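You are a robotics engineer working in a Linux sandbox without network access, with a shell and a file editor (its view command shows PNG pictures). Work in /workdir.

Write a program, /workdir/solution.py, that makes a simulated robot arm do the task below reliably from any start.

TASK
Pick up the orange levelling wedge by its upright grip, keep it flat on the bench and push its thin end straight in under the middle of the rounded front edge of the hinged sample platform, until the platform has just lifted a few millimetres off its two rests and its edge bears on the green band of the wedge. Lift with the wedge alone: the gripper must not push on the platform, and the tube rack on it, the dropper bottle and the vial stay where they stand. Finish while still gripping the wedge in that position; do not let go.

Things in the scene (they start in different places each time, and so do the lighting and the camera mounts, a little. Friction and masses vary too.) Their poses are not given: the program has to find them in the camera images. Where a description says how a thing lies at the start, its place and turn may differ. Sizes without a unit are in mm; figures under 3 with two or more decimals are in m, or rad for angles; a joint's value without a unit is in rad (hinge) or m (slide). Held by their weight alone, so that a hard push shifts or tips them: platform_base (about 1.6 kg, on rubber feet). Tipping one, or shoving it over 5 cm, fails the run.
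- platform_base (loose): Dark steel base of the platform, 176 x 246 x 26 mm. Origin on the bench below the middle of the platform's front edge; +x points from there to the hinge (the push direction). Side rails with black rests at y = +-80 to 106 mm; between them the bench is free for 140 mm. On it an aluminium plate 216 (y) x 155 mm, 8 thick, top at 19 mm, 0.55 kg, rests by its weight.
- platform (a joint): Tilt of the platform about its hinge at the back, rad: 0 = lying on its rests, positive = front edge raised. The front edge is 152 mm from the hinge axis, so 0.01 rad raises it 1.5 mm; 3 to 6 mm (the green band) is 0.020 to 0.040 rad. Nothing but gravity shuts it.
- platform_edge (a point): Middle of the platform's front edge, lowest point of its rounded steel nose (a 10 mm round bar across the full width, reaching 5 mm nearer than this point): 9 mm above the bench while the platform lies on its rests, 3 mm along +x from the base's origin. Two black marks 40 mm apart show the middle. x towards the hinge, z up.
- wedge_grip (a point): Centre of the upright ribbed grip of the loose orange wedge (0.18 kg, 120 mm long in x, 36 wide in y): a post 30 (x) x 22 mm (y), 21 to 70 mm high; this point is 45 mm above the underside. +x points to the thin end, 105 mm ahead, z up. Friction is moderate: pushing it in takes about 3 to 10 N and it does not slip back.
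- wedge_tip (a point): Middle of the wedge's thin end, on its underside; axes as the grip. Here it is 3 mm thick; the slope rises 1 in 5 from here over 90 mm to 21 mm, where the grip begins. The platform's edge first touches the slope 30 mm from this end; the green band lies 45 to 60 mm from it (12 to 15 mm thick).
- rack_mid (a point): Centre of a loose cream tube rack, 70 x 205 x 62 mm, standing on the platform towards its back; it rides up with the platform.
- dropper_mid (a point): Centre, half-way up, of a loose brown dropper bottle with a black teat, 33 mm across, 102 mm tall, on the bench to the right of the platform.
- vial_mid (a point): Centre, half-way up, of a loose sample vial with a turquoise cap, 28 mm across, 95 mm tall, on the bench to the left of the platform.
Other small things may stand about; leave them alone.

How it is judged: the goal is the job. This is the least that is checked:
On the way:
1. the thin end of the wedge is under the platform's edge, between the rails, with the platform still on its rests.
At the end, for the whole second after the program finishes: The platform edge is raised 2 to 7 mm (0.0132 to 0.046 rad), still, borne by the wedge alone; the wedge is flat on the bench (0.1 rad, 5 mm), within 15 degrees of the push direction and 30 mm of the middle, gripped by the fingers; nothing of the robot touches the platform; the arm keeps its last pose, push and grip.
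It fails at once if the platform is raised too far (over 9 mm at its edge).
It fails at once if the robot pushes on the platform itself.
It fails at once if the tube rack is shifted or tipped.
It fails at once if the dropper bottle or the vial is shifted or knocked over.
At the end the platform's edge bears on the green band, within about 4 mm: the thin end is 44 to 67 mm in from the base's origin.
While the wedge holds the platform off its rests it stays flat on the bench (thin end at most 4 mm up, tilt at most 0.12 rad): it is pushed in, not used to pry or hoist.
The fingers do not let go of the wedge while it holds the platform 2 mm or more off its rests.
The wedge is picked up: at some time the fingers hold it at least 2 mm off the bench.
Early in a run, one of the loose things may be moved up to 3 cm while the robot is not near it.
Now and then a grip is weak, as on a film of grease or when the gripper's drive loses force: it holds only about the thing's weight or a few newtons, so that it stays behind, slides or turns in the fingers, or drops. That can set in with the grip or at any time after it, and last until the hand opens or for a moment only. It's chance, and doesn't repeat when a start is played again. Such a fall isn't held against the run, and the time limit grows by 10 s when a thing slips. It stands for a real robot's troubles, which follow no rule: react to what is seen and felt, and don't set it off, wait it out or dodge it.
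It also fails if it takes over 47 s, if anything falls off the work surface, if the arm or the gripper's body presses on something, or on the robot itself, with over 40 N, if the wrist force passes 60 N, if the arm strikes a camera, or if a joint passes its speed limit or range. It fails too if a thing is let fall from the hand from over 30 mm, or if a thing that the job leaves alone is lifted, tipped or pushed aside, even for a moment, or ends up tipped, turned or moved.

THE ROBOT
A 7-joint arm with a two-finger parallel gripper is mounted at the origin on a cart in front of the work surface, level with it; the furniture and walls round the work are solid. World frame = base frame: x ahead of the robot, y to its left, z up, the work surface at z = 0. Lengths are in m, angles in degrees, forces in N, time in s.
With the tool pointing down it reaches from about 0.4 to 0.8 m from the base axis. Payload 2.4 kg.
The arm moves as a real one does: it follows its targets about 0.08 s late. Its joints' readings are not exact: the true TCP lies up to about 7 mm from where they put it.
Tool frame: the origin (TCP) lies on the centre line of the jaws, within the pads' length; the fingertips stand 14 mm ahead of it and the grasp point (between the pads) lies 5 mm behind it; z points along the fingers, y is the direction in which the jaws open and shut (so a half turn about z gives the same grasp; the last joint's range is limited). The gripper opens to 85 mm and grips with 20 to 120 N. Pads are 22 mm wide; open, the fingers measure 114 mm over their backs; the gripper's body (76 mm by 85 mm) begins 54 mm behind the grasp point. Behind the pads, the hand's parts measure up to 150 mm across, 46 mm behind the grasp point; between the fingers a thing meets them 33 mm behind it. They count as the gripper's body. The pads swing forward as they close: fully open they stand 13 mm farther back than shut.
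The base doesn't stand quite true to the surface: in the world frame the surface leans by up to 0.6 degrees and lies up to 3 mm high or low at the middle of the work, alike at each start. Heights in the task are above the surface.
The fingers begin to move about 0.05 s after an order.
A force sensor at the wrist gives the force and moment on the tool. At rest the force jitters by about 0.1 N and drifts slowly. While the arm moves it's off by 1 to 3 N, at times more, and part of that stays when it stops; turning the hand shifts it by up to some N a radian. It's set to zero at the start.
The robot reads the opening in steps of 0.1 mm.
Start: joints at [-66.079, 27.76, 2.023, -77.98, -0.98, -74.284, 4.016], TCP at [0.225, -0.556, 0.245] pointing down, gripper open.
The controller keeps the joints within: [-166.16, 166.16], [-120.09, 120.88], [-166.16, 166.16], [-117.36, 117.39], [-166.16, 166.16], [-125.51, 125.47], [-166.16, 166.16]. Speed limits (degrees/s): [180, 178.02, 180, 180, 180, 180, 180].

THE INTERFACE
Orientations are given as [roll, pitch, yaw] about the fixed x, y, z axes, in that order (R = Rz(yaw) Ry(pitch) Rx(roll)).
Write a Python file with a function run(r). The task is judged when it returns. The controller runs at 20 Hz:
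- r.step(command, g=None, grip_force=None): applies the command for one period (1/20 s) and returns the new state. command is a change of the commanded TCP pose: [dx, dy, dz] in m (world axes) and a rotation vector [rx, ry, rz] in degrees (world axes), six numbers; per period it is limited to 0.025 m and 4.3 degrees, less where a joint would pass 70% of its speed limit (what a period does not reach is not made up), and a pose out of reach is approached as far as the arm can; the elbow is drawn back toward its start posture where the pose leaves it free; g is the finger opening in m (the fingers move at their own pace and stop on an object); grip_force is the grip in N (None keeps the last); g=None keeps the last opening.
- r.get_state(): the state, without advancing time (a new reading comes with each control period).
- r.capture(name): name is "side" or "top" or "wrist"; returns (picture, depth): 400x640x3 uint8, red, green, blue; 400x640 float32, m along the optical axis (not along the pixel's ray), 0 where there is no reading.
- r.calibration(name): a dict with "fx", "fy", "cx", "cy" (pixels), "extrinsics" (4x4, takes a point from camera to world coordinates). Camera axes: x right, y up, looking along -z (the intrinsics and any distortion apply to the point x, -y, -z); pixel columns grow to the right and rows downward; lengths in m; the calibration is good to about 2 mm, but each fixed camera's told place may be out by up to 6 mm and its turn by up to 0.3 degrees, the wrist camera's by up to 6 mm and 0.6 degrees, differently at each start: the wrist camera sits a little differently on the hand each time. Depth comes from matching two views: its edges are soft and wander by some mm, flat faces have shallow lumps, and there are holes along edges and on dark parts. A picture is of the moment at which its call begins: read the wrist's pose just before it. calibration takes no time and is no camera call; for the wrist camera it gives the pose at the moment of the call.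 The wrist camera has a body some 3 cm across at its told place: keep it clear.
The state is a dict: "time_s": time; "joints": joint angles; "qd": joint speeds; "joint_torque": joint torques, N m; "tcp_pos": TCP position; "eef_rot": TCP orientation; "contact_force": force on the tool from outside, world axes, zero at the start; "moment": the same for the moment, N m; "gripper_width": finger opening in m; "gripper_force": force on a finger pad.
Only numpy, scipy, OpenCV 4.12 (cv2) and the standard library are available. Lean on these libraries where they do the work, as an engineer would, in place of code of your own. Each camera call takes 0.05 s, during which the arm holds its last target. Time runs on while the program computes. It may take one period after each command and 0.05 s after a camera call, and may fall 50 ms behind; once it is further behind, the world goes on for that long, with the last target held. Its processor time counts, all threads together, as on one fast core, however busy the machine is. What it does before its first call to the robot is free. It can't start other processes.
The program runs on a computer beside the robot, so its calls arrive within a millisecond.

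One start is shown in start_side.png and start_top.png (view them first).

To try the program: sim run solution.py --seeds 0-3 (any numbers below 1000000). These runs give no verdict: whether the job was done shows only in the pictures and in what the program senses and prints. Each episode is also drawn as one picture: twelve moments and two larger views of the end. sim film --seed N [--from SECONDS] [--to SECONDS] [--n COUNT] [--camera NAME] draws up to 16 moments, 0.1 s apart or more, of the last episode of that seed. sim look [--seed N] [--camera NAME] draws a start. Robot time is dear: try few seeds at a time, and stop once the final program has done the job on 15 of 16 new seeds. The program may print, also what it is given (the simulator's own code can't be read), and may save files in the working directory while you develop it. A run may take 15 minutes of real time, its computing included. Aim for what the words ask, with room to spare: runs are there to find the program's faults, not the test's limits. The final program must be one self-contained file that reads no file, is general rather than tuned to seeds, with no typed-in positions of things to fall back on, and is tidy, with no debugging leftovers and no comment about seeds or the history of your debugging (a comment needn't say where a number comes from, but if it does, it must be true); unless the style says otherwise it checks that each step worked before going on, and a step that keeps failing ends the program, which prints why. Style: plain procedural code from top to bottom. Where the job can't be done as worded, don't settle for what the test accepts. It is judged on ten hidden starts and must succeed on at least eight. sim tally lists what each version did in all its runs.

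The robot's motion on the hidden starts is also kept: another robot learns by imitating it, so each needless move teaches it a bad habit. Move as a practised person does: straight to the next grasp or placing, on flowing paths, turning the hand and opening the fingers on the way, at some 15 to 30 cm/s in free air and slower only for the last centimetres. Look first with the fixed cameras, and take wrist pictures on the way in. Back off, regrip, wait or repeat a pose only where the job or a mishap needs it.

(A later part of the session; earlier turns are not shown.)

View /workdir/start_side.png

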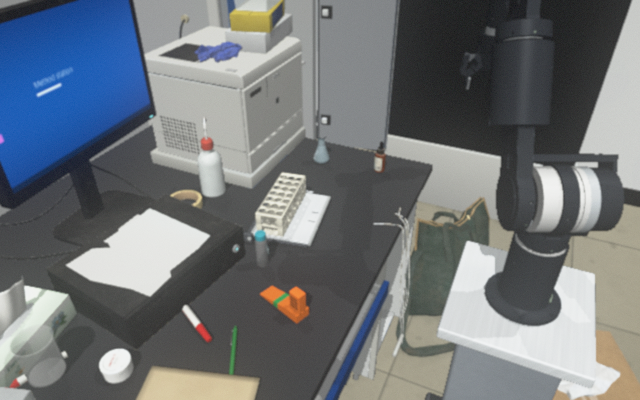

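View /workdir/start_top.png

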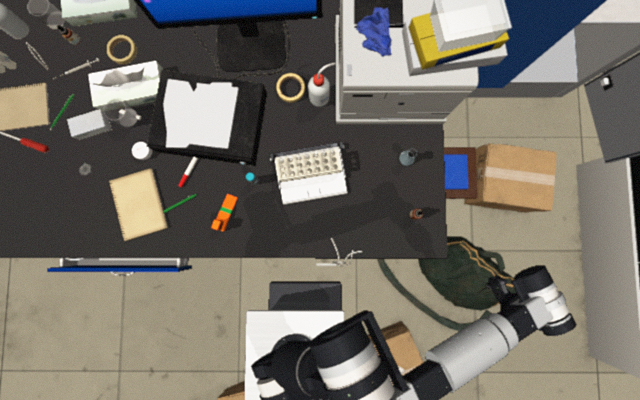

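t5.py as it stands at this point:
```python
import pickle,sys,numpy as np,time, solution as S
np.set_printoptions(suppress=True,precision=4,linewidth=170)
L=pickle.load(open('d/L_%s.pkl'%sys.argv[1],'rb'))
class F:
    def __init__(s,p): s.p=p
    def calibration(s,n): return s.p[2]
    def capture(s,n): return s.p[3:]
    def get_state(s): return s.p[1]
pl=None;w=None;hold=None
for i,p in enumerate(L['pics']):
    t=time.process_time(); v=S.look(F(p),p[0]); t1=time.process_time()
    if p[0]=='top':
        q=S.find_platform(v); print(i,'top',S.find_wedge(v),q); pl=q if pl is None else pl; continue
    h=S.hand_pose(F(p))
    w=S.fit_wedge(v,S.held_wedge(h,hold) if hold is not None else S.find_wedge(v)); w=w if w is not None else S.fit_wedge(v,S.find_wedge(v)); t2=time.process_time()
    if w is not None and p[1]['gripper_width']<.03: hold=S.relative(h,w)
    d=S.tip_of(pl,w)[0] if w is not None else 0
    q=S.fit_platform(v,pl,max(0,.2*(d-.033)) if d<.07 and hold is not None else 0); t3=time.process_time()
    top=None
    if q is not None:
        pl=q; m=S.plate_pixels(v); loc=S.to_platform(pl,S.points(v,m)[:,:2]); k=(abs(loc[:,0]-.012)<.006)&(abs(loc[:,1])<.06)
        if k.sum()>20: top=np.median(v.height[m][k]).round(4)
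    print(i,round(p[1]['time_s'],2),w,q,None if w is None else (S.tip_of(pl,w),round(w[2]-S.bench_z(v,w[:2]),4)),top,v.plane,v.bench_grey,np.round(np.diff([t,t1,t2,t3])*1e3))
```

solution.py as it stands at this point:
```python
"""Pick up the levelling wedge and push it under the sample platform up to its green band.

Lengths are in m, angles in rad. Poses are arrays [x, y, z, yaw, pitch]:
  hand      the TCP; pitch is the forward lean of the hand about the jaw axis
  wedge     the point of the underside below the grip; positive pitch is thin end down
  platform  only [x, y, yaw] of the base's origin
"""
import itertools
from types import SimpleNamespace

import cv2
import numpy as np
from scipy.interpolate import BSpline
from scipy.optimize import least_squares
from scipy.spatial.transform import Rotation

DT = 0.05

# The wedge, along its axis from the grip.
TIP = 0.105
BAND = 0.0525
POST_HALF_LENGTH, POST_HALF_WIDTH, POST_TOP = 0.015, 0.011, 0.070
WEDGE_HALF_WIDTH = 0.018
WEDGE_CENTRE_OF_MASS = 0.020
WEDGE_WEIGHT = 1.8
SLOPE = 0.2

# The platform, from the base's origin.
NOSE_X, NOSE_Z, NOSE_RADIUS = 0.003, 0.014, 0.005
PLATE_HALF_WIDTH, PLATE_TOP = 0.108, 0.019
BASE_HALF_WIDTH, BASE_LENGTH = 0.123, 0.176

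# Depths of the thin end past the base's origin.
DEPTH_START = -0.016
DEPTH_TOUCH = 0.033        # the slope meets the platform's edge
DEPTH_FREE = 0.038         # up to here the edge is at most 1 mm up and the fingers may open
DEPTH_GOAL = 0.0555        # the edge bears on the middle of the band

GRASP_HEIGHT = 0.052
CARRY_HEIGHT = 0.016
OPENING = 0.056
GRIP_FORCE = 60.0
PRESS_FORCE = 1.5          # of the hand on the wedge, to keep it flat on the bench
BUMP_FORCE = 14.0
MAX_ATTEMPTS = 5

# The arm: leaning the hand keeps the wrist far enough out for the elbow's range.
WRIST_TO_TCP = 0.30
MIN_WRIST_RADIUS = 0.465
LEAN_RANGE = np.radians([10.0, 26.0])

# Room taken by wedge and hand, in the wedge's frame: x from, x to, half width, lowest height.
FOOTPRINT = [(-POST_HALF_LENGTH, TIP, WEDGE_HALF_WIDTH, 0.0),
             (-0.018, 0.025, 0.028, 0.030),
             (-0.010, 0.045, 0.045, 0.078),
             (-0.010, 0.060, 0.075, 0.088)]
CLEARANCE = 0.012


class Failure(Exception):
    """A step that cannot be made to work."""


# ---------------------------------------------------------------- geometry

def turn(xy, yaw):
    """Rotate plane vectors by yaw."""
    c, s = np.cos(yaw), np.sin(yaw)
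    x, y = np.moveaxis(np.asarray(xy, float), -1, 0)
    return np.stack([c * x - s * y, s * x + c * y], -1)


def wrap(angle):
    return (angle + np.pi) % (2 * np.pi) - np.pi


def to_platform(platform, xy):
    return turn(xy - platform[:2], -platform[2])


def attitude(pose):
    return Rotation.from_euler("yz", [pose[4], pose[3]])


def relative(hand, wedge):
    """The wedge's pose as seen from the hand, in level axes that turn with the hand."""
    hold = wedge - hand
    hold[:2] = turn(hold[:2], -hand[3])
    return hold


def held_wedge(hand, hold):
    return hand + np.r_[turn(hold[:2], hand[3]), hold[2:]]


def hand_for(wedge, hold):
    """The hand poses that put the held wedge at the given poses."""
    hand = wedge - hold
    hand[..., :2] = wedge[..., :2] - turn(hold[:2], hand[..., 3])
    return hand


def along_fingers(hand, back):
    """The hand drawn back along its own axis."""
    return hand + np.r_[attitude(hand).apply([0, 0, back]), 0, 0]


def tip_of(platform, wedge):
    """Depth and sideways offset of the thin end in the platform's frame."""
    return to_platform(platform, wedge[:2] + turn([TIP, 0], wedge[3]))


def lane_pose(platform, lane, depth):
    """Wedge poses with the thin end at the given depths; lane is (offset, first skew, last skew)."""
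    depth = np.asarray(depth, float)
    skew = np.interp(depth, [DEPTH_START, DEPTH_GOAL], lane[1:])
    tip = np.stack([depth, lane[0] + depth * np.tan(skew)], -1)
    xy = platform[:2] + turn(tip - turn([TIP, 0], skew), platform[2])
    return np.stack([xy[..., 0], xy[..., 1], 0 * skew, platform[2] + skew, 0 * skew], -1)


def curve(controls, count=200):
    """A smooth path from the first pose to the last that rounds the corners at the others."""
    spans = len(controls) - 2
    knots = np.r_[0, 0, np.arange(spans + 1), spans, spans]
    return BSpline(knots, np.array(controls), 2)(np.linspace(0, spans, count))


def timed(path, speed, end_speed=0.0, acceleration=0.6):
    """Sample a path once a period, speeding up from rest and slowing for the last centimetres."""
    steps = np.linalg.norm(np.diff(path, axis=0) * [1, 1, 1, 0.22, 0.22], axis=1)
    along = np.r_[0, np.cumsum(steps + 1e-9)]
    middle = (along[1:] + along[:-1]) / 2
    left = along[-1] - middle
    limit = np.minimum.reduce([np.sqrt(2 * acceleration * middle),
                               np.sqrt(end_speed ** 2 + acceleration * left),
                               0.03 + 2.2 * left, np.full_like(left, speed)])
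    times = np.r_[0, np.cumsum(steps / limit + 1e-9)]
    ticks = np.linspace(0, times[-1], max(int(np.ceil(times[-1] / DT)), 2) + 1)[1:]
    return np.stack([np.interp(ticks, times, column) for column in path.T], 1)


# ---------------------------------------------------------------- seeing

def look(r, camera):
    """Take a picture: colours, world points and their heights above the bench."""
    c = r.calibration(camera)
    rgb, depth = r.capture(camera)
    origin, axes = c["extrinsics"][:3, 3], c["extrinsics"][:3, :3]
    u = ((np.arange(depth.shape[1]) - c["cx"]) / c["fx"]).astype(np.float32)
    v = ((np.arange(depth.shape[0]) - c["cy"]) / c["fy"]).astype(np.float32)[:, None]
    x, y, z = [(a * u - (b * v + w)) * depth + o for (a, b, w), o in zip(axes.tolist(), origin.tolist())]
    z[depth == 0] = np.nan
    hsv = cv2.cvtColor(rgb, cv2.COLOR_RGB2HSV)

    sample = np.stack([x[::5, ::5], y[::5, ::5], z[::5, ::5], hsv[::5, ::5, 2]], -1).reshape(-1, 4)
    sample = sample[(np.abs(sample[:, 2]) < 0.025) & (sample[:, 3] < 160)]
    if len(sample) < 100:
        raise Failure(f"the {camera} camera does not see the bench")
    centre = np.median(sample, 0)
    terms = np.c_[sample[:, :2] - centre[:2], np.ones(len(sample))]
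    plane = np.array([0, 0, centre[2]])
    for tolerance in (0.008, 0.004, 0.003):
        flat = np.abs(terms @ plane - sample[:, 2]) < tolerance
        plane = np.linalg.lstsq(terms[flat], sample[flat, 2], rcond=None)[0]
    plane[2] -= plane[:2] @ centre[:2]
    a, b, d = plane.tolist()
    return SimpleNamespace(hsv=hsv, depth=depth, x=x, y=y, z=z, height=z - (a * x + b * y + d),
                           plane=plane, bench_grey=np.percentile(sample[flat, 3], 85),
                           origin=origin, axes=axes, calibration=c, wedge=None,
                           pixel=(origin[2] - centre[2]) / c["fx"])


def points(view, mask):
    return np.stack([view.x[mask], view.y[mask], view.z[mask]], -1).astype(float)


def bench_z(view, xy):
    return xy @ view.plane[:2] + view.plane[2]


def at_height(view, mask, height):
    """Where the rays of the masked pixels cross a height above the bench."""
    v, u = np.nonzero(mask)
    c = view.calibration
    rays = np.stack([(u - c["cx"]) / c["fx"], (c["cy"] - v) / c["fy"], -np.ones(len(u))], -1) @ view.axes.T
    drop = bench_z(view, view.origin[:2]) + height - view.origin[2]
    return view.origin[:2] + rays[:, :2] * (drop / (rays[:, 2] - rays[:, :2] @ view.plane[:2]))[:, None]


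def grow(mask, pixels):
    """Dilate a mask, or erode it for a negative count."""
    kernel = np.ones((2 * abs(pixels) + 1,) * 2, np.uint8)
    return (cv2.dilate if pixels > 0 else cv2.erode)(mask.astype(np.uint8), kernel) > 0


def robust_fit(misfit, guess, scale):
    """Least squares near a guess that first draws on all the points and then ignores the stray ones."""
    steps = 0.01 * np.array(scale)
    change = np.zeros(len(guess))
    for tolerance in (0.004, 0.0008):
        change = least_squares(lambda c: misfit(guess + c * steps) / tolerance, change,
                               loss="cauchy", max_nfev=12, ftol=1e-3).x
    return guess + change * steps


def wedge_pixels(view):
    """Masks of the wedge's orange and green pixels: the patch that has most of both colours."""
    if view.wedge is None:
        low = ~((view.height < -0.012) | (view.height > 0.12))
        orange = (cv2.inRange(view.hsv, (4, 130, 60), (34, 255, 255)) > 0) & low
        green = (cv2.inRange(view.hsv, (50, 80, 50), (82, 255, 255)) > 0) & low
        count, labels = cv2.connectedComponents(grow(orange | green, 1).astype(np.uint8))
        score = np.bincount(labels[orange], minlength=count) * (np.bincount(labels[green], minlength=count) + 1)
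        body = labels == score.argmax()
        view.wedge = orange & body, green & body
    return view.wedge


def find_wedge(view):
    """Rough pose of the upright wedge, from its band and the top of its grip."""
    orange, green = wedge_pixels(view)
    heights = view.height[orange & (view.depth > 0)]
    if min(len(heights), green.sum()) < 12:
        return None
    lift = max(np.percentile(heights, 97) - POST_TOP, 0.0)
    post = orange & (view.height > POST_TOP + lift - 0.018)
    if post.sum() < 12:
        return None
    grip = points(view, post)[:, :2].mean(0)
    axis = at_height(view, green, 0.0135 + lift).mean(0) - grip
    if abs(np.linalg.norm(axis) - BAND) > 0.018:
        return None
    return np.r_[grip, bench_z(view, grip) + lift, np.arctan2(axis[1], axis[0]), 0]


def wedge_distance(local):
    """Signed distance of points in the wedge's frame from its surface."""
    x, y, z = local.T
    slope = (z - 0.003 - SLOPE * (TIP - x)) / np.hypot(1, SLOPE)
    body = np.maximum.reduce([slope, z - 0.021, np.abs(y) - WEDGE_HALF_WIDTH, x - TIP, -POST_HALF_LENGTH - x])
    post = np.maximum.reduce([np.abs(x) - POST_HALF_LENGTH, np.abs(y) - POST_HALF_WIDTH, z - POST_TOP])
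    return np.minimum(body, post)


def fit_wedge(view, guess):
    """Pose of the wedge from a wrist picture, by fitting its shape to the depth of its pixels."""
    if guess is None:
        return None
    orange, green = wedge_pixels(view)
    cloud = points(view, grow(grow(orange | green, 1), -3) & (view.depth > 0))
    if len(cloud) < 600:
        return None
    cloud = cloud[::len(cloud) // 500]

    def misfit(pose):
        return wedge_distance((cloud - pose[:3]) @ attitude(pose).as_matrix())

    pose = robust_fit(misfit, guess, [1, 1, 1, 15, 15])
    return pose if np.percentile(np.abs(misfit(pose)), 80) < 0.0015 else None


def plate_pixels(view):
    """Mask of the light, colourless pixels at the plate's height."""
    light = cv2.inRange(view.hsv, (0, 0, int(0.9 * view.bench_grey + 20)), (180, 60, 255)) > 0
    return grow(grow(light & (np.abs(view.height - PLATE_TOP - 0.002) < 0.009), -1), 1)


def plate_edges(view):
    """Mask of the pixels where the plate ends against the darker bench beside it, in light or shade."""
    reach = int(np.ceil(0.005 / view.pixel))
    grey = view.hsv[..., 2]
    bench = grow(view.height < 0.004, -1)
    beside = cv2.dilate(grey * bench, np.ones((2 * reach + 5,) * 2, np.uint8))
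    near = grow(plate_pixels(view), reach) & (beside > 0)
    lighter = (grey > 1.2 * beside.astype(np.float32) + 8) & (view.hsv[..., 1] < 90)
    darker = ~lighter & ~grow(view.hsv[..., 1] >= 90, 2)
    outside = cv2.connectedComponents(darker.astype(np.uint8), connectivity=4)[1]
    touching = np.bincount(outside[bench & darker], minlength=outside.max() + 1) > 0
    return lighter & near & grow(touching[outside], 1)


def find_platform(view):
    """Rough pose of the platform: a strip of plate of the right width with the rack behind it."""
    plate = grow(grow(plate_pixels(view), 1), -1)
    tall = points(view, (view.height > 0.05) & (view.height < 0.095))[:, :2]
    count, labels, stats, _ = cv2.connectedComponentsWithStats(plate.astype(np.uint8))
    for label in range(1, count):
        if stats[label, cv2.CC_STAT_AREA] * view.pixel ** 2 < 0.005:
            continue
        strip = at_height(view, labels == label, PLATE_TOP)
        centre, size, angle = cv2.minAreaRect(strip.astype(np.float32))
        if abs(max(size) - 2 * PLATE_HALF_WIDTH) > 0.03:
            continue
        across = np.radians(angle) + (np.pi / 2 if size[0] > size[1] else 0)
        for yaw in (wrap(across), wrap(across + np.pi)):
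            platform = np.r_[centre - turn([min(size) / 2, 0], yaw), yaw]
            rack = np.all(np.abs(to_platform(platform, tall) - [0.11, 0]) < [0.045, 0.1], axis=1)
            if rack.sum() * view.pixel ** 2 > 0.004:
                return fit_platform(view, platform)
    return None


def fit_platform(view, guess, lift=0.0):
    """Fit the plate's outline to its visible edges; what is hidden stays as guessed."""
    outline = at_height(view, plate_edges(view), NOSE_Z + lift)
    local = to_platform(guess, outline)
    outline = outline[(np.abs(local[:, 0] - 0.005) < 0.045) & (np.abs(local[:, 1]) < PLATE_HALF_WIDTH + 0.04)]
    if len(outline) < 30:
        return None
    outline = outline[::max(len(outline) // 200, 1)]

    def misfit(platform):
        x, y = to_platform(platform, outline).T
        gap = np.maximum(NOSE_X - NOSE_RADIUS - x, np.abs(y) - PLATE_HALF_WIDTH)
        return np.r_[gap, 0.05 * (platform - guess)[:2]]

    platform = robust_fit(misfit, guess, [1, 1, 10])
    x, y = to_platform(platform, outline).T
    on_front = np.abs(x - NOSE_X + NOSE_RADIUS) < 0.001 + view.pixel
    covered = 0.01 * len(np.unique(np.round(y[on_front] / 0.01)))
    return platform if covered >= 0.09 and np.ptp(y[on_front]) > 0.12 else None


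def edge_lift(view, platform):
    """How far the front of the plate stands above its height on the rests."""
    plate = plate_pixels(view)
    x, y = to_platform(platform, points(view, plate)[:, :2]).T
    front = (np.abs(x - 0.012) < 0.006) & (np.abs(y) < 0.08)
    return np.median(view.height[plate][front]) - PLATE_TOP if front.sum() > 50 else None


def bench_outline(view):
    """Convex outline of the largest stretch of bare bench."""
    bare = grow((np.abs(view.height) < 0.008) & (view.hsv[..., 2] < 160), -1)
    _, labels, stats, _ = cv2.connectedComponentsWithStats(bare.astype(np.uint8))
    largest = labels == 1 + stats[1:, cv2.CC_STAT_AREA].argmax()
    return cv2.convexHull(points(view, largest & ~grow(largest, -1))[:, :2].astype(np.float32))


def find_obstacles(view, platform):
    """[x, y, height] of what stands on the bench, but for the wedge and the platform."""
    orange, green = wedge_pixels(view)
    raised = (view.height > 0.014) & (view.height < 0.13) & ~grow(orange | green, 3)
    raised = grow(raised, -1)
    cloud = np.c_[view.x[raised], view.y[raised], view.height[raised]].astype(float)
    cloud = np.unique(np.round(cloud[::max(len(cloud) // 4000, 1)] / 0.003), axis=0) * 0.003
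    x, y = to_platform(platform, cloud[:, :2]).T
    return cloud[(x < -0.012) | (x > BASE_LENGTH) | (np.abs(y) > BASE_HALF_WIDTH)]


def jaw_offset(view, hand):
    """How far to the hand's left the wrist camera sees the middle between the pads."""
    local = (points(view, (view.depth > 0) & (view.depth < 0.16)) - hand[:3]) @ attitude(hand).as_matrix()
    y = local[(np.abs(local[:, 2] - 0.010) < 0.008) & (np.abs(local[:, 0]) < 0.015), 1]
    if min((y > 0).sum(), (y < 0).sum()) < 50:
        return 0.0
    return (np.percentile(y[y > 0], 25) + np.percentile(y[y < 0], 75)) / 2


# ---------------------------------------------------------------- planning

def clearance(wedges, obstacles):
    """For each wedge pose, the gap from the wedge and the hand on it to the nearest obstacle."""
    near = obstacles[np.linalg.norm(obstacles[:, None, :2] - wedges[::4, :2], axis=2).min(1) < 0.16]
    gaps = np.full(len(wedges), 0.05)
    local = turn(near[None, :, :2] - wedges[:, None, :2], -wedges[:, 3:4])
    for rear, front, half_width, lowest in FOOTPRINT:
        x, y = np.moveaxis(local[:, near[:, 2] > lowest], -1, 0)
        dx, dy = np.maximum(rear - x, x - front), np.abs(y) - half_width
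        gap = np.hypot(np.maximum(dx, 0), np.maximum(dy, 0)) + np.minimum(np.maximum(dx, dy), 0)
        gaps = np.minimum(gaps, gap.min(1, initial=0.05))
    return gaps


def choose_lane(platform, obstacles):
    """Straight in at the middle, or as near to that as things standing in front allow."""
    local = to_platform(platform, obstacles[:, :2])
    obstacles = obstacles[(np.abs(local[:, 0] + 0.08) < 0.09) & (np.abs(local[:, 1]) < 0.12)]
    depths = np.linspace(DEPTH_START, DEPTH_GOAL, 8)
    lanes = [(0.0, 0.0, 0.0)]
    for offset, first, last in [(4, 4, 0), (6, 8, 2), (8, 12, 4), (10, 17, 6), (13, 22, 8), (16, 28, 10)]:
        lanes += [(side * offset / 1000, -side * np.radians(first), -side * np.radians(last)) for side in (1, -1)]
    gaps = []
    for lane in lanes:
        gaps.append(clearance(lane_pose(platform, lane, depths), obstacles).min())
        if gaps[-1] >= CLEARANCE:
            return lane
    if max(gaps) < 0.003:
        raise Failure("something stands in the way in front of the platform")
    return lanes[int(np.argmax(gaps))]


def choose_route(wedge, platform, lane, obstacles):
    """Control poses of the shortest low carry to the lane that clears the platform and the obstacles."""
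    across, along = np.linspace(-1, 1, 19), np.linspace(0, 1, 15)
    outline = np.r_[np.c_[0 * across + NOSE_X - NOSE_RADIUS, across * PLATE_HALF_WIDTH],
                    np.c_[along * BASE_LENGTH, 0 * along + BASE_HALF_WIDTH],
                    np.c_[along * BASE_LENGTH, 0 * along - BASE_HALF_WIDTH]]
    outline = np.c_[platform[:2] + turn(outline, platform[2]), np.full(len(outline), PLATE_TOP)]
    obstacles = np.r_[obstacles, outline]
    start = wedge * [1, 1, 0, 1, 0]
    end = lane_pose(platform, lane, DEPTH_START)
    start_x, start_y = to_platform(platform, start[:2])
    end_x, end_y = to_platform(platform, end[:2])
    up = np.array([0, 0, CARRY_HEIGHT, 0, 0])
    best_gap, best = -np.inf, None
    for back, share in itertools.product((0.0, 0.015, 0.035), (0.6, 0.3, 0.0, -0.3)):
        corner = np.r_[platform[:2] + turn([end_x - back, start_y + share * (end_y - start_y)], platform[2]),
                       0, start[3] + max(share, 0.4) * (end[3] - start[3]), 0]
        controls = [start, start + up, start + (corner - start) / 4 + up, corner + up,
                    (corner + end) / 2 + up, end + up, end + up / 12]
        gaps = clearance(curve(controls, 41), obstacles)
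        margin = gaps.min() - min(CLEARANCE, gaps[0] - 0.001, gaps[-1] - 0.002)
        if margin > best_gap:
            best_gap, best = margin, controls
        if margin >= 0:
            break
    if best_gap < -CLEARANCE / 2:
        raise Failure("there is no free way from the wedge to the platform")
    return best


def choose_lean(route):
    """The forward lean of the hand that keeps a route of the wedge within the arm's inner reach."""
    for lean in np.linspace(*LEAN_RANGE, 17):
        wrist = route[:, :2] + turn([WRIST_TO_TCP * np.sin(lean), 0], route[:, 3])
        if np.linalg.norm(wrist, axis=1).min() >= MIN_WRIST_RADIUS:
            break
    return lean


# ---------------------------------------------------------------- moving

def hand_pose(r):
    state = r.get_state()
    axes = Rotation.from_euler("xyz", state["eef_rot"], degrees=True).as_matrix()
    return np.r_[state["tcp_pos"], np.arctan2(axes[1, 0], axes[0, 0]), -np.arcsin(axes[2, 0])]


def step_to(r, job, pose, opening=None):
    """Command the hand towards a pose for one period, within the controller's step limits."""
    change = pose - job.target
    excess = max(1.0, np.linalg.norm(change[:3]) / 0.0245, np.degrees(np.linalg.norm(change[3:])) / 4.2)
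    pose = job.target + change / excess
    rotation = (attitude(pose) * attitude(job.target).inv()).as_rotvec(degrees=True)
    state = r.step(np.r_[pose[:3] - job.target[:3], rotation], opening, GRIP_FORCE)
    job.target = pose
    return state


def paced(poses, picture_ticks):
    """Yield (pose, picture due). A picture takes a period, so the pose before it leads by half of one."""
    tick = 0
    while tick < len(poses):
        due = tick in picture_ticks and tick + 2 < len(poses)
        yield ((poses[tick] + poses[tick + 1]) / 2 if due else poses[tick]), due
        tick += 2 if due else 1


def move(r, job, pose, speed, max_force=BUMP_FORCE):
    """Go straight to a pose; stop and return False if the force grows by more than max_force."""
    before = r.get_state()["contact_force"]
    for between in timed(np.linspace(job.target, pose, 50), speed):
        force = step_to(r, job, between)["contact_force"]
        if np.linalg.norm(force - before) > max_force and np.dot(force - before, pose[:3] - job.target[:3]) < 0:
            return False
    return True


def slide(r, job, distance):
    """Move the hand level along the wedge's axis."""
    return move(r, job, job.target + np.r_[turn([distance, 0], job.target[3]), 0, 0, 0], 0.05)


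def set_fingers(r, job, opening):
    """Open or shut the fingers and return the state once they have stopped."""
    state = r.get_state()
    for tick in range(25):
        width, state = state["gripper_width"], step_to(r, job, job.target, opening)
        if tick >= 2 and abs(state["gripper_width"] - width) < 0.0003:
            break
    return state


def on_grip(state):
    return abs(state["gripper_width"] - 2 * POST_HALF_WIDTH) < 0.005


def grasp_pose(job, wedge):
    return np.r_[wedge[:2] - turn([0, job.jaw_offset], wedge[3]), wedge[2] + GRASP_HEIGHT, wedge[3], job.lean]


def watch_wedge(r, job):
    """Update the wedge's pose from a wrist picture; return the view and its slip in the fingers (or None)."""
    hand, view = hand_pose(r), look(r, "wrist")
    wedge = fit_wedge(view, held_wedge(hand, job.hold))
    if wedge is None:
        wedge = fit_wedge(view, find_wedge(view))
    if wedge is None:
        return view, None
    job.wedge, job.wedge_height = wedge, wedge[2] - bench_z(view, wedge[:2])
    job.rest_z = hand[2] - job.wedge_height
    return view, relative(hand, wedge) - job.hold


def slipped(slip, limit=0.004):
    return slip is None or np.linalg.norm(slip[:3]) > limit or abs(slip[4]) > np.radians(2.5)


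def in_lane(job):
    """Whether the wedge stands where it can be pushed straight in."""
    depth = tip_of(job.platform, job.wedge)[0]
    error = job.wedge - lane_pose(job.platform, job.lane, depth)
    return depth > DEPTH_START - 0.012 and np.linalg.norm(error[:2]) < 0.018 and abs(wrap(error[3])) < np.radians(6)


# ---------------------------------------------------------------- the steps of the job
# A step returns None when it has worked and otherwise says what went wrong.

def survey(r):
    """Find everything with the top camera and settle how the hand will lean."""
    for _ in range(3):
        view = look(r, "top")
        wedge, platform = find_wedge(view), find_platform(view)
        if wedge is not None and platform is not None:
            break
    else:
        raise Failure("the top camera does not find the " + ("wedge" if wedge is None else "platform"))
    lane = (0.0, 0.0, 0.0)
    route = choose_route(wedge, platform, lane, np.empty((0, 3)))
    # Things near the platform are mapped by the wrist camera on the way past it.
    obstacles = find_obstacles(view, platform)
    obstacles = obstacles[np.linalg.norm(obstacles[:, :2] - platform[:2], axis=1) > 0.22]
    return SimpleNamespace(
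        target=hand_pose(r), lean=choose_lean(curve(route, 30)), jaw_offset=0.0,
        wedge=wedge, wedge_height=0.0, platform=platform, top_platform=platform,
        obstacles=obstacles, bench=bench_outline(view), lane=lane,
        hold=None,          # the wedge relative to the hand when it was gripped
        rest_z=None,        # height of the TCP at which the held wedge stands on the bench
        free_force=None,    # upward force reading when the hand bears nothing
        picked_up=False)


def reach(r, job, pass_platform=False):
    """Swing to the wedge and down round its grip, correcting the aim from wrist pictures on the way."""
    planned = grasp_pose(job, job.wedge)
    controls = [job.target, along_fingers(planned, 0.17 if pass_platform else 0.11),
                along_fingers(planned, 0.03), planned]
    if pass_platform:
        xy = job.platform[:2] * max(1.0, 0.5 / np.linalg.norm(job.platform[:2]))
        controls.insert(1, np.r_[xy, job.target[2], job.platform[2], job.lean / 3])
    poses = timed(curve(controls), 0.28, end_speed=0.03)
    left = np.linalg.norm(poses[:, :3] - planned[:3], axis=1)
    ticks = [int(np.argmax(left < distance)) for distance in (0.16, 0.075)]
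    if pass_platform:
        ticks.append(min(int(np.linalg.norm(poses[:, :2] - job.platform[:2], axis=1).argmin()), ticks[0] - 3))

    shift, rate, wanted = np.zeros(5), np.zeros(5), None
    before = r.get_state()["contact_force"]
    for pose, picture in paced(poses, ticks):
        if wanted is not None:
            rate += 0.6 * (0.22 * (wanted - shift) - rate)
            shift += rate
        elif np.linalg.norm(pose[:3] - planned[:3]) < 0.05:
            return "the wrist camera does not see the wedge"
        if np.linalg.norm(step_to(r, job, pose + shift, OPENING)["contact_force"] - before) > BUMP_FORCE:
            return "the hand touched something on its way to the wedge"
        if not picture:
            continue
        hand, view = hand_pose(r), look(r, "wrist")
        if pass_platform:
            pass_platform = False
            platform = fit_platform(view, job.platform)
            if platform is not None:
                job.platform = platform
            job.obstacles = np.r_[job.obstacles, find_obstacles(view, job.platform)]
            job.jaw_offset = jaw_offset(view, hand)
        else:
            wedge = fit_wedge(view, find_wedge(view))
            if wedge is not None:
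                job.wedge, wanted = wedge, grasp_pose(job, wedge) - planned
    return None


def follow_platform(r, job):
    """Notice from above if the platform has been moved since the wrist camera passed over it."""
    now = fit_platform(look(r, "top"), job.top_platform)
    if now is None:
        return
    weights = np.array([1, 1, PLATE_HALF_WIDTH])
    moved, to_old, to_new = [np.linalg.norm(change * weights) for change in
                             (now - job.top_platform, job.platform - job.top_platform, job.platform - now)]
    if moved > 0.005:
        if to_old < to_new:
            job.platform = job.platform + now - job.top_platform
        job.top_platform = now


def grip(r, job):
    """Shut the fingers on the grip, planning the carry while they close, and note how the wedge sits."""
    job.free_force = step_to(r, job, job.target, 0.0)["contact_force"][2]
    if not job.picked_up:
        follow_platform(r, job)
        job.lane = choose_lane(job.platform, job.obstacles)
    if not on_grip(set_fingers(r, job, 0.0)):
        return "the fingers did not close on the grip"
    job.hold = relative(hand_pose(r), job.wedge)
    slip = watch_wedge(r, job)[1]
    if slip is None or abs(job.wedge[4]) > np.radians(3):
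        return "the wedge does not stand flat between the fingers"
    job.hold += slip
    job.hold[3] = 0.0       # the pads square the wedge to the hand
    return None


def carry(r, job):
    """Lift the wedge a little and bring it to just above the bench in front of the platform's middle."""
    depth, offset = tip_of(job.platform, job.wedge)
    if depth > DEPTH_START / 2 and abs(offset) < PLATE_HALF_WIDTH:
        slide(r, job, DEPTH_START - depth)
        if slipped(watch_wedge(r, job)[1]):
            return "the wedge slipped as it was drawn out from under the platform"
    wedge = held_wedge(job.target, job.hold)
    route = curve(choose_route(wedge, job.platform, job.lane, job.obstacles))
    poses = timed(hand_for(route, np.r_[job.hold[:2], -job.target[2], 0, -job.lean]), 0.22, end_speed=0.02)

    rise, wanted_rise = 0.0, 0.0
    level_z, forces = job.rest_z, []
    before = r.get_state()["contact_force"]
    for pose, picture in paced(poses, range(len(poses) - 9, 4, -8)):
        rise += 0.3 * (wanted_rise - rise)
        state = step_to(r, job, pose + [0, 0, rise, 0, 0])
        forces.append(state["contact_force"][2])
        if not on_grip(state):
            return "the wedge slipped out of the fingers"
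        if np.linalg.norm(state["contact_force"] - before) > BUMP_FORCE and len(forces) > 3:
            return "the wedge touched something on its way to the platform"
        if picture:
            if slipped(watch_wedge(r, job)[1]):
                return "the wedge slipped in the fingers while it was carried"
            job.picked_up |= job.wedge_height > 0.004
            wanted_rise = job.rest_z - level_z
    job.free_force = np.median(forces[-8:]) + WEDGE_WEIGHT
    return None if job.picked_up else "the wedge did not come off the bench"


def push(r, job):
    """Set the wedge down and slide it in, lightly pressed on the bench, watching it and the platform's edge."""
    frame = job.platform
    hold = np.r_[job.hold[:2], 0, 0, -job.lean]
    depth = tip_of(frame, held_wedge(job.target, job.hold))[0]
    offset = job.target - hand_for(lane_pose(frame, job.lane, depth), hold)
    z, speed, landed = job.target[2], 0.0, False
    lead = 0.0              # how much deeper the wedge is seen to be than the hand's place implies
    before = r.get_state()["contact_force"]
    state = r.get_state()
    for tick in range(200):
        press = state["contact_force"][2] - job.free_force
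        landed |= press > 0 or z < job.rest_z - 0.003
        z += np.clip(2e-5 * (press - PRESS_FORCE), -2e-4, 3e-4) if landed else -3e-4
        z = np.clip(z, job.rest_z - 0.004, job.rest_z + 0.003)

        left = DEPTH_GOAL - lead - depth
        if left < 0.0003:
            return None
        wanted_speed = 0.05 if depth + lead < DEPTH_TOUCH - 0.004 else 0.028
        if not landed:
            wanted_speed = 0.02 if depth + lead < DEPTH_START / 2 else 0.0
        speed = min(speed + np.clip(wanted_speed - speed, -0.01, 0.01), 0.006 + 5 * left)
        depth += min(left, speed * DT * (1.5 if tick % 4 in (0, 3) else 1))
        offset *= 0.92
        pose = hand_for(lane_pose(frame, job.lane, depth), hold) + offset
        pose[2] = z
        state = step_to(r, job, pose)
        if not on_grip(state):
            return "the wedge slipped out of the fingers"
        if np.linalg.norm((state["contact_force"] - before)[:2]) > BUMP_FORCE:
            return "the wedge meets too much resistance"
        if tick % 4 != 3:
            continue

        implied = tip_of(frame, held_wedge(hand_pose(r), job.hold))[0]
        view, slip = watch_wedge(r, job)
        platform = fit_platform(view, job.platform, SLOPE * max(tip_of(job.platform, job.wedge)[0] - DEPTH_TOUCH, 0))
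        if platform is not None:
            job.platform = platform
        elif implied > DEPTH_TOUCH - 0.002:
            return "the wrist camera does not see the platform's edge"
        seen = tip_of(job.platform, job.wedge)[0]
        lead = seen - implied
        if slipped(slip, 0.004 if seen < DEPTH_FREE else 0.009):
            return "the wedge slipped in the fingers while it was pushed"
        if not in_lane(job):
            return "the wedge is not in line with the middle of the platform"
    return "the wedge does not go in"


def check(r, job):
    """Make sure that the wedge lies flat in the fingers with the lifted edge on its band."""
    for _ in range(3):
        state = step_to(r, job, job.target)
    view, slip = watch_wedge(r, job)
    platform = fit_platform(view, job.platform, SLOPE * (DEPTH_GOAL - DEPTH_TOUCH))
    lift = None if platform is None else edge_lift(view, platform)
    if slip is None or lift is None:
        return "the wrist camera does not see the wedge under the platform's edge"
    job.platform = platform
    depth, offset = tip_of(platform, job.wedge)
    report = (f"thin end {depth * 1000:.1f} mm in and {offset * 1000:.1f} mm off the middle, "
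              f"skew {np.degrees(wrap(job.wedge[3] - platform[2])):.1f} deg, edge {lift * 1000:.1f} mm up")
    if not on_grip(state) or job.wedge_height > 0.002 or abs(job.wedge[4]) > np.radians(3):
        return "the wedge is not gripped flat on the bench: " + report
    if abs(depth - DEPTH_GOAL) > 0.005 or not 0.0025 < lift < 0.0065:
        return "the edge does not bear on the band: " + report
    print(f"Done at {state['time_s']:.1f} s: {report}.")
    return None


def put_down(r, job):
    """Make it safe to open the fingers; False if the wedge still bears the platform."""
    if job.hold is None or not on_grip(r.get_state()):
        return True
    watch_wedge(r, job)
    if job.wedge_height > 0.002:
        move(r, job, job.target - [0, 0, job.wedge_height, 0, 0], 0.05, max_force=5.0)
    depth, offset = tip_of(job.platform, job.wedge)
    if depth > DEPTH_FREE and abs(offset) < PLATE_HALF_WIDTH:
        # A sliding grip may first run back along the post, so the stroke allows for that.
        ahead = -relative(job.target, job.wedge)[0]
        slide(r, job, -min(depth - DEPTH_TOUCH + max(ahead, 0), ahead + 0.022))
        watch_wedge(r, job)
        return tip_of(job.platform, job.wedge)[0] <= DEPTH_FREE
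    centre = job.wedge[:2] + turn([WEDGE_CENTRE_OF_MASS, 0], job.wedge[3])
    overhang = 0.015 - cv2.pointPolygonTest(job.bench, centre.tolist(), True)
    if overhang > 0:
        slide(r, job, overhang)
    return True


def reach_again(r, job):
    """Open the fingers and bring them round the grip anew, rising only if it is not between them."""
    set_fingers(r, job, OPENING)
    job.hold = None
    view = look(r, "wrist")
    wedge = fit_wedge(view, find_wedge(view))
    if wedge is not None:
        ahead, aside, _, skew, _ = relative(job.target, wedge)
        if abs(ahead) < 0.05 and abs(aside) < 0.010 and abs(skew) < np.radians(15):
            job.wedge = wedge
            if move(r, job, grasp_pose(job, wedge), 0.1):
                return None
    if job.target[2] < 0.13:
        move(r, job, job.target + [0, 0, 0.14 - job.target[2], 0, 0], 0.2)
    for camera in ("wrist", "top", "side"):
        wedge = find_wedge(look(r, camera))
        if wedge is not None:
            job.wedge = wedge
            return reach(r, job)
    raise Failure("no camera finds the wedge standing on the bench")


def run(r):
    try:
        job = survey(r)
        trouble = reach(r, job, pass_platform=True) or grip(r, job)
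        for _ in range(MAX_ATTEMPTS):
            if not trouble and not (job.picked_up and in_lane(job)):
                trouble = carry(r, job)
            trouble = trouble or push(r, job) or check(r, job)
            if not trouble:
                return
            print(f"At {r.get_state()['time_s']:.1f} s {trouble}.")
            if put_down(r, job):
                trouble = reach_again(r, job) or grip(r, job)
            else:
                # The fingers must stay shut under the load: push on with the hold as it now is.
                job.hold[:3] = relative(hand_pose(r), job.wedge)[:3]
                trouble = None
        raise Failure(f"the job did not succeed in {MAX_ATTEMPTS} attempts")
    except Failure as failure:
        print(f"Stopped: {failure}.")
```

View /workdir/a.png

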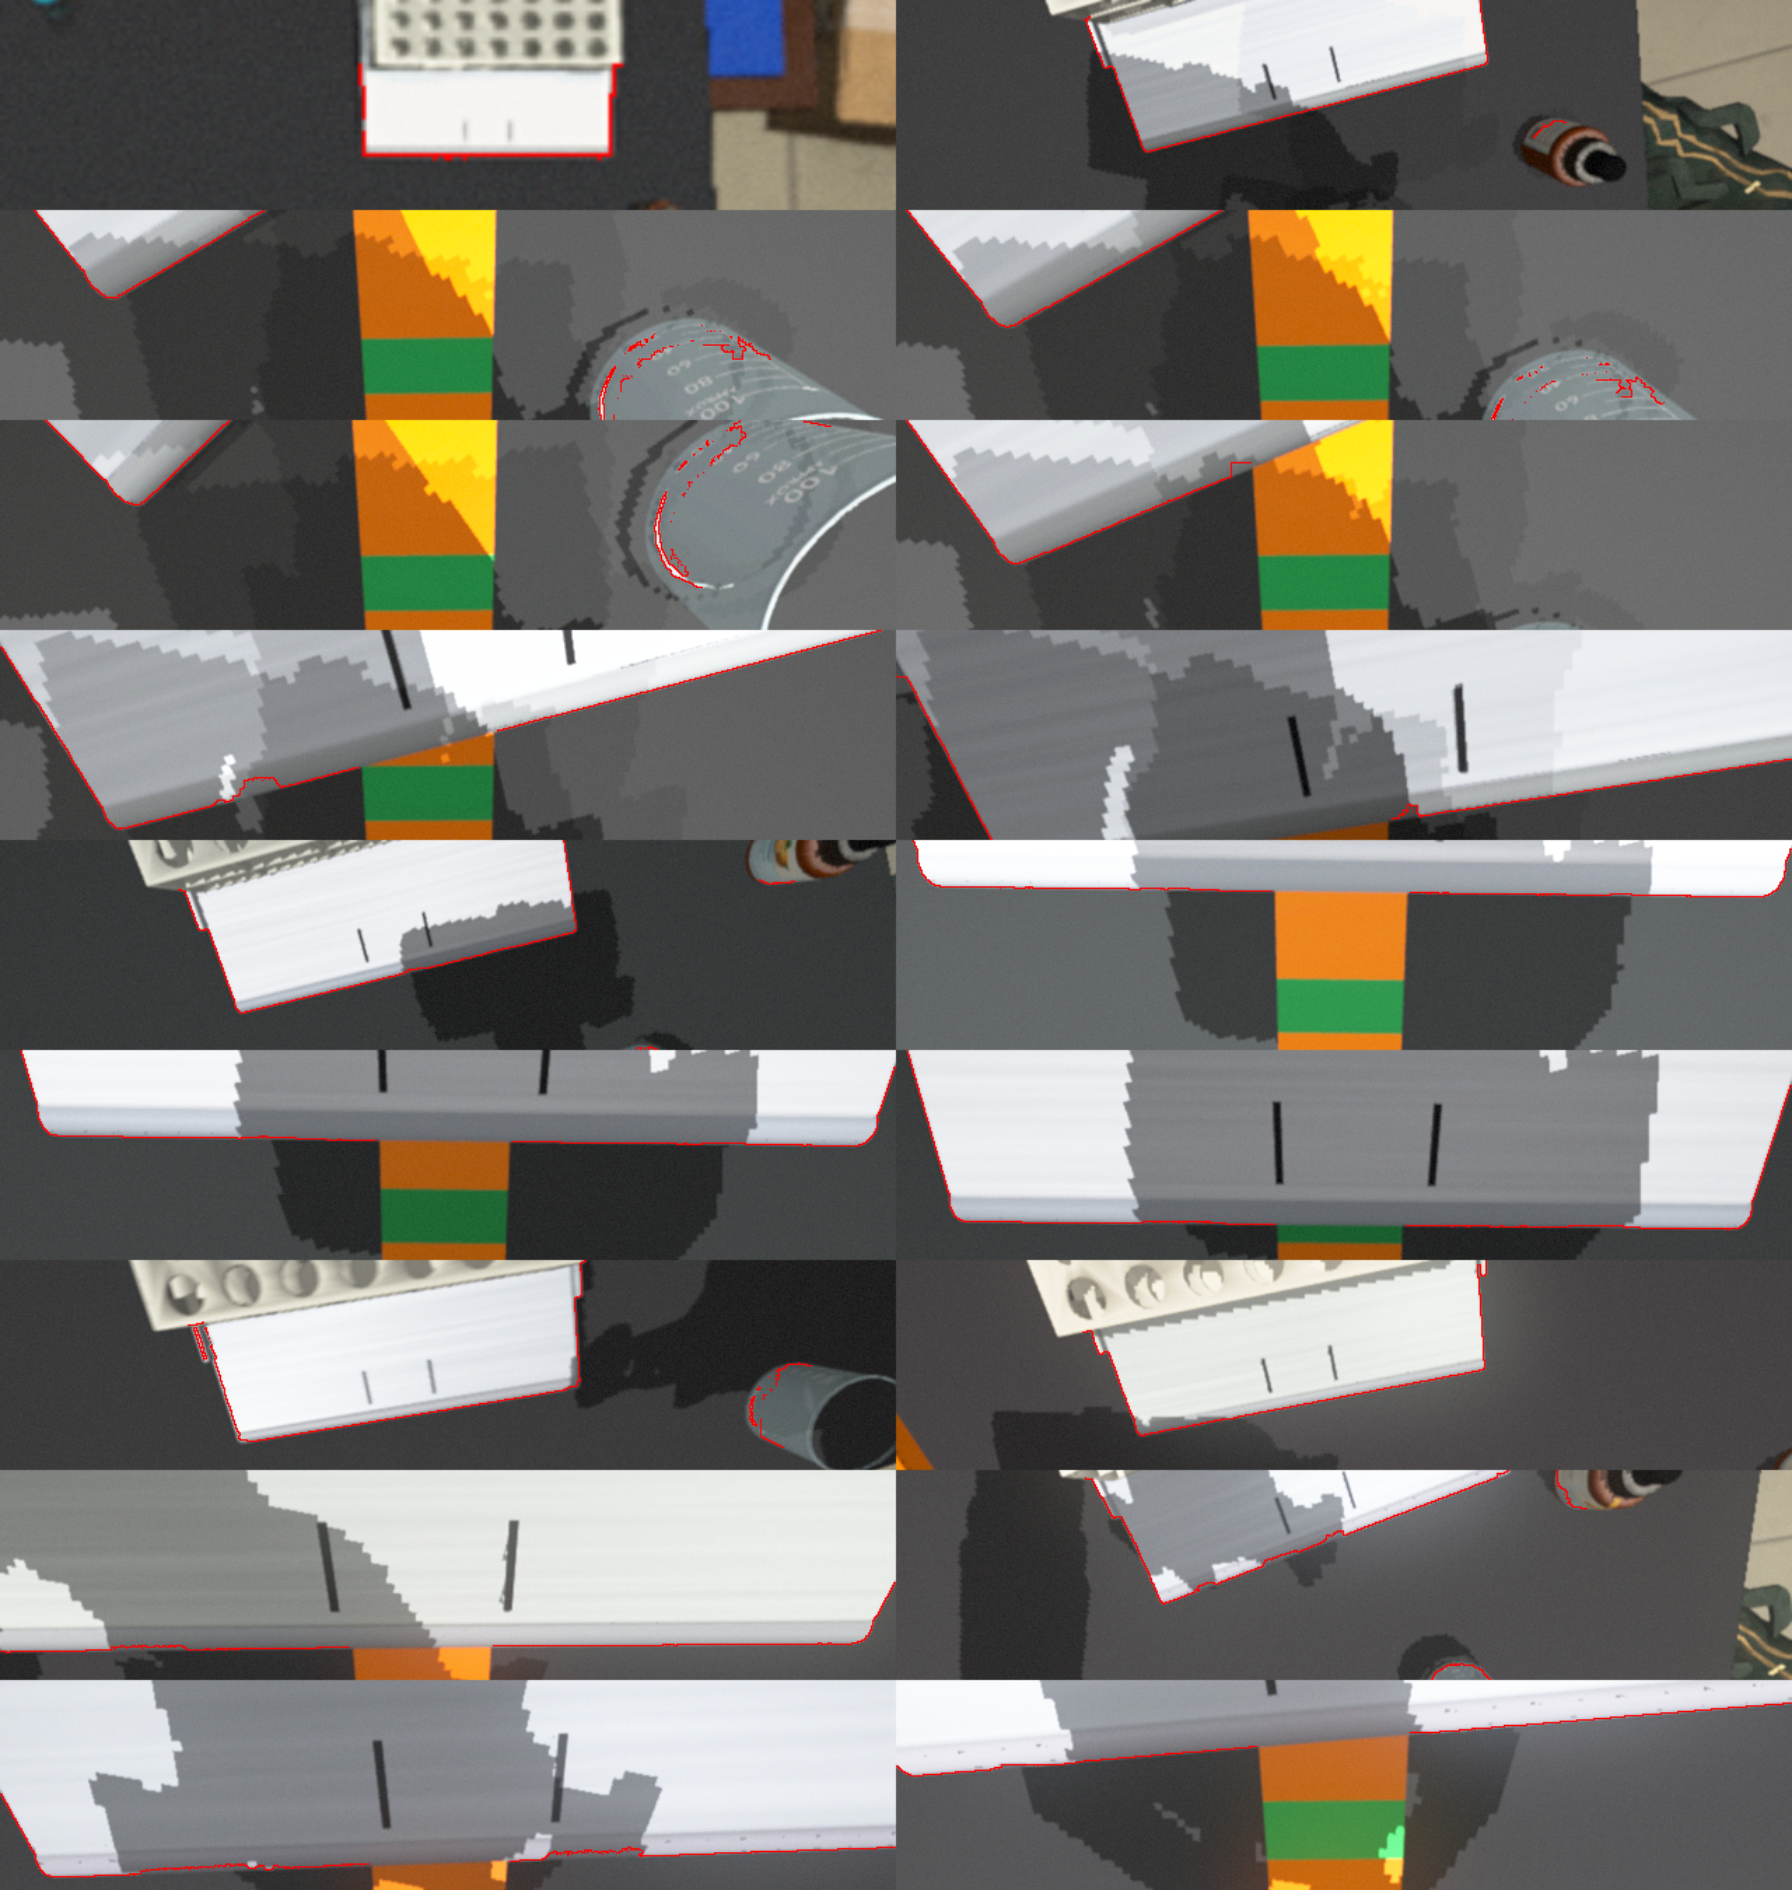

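```bash
cd /workdir; python3 - <<'E'
s=open('solution.py').read()
a=s.index("    outline = at_height(view, plate_edges"); b=s.index("def edge_lift")
s=s[:a]+'''    # The front's silhouette lies at the height of the nose's axis, the sides' at the plate's top.
    edges = plate_edges(view)
    front, sides = at_height(view, edges, NOSE_Z + lift), at_height(view, edges, PLATE_TOP + lift)
    x, y = to_platform(guess, front).T
    near = np.flatnonzero((np.abs(x - 0.005) < 0.045) & (np.abs(y) < PLATE_HALF_WIDTH + 0.04))
    if len(near) < 30:
        return None
    near = near[::max(len(near) // 200, 1)]
    front, sides = front[near], sides[near]

    def misfit(platform):
        gap = np.maximum(NOSE_X - NOSE_RADIUS - to_platform(platform, front)[:, 0],
                         np.abs(to_platform(platform, sides)[:, 1]) - PLATE_HALF_WIDTH)
        return np.r_[gap, 0.05 * (platform - guess)[:2]]

    platform = robust_fit(misfit, guess, [1, 1, 10])
    x, y = to_platform(platform, front).T
    y = y[np.abs(x - NOSE_X + NOSE_RADIUS) < 0.001 + view.pixel]
    covered = 0.01 * len(np.unique(np.round(y / 0.01)))
    return platform if covered >= 0.09 and np.ptp(y) > 0.12 else None


'''+s[b:]
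open('solution.py','w').write(s)
E
python3 t5.py f07f4b | cut -c1-150 | tail -6; cat solution.py wrap.py > dev.py; sim run dev.py --seeds 2,3,4,5,7
```

```text
12 9.05 [ 0.4357 -0.1794  0.0009 -0.2353  0.0049] [ 0.5282 -0.2028 -0.2341] (array([0.0096, 0.0012]), np.float64(0.0002)) None [-0.0041  0.0113  0.004
13 9.5 [ 0.4457 -0.1792  0.0008 -0.2329  0.008 ] [ 0.528  -0.2032 -0.2343] (array([0.0193, 0.0044]), np.float64(0.0001)) 0.0194 [-0.0042  0.0113  0.00
14 9.95 [ 0.4551 -0.181   0.0009 -0.252   0.0086] [ 0.528  -0.2032 -0.2341] (array([0.029 , 0.0028]), np.float64(0.0003)) 0.0194 [-0.0045  0.0114  0.0
15 10.4 [ 0.4637 -0.184   0.0008 -0.2454  0.0087] [ 0.5279 -0.2032 -0.234 ] (array([0.038 , 0.0026]), np.float64(0.0002)) 0.0202 [-0.0043  0.0116  0.0
16 10.85 [ 0.4736 -0.1856  0.0008 -0.234   0.007 ] [ 0.5278 -0.2033 -0.2341] (array([0.0481, 0.0046]), np.float64(0.0002)) 0.0222 [-0.0046  0.0117  0.
17 11.2 [ 0.4765 -0.1862  0.0007 -0.2468  0.0087] [ 0.5278 -0.2033 -0.2341] (array([0.0511, 0.0034]), np.float64(0.0002)) 0.0227 [-0.0045  0.0116  0.0
seed 2: ran (11.4 s)
  peaks (forces smoothed over 0.04 s; joint_speed as a share of its limit): {'wrist_N': 5.46, 'joint_speed': 0.2}
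  printed:
    log 1550e1
    Done at 10.1 s: thin end 56.1 mm in and 0.5 mm off the middle, skew 0.5 deg, edge 4.3 mm up.
seed 3: ran (11.05 s)
  peaks (forces smoothed over 0.04 s; joint_speed as a share of its limit): {'wrist_N': 8.9, 'joint_speed': 0.41}
  printed:
    log b6cd55
    Done at 9.7 s: thin end 55.5 mm in and -2.4 mm off the middle, skew -0.5 deg, edge 3.9 mm up.
seed 4: ran (11.5 s)
  peaks (forces smoothed over 0.04 s; joint_speed as a share of its limit): {'wrist_N': 6.5, 'joint_speed': 0.17}
  printed:
    log 49cb94
    Done at 10.2 s: thin end 55.7 mm in and -1.1 mm off the middle, skew -0.3 deg, edge 4.3 mm up.
seed 5: ran (11.57 s, 0.07 s of it while the program computed)
  peaks (forces smoothed over 0.04 s; joint_speed as a share of its limit): {'wrist_N': 5.74, 'joint_speed': 0.21}
  printed:
    log 5af91d
    Done at 10.2 s: thin end 55.5 mm in and 3.0 mm off the middle, skew 2.5 deg, edge 4.3 mm up.
seed 7: ran (6.0 s)
  peaks (forces smoothed over 0.04 s; joint_speed as a share of its limit): {'wrist_N': 8.78, 'joint_speed': 0.21}
  printed:
    log ad74ba
    Stopped: something stands in the way in front of the platform.
seed 2 drawn, picture: /workdir/pics/film_19_2.png
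seed 3 drawn, picture: /workdir/pics/film_19_3.png
seed 4 drawn, picture: /workdir/pics/film_19_4.png
seed 5 drawn, picture: /workdir/pics/film_19_5.png
seed 7 drawn, picture: /workdir/pics/film_19_7.png
5 run
```

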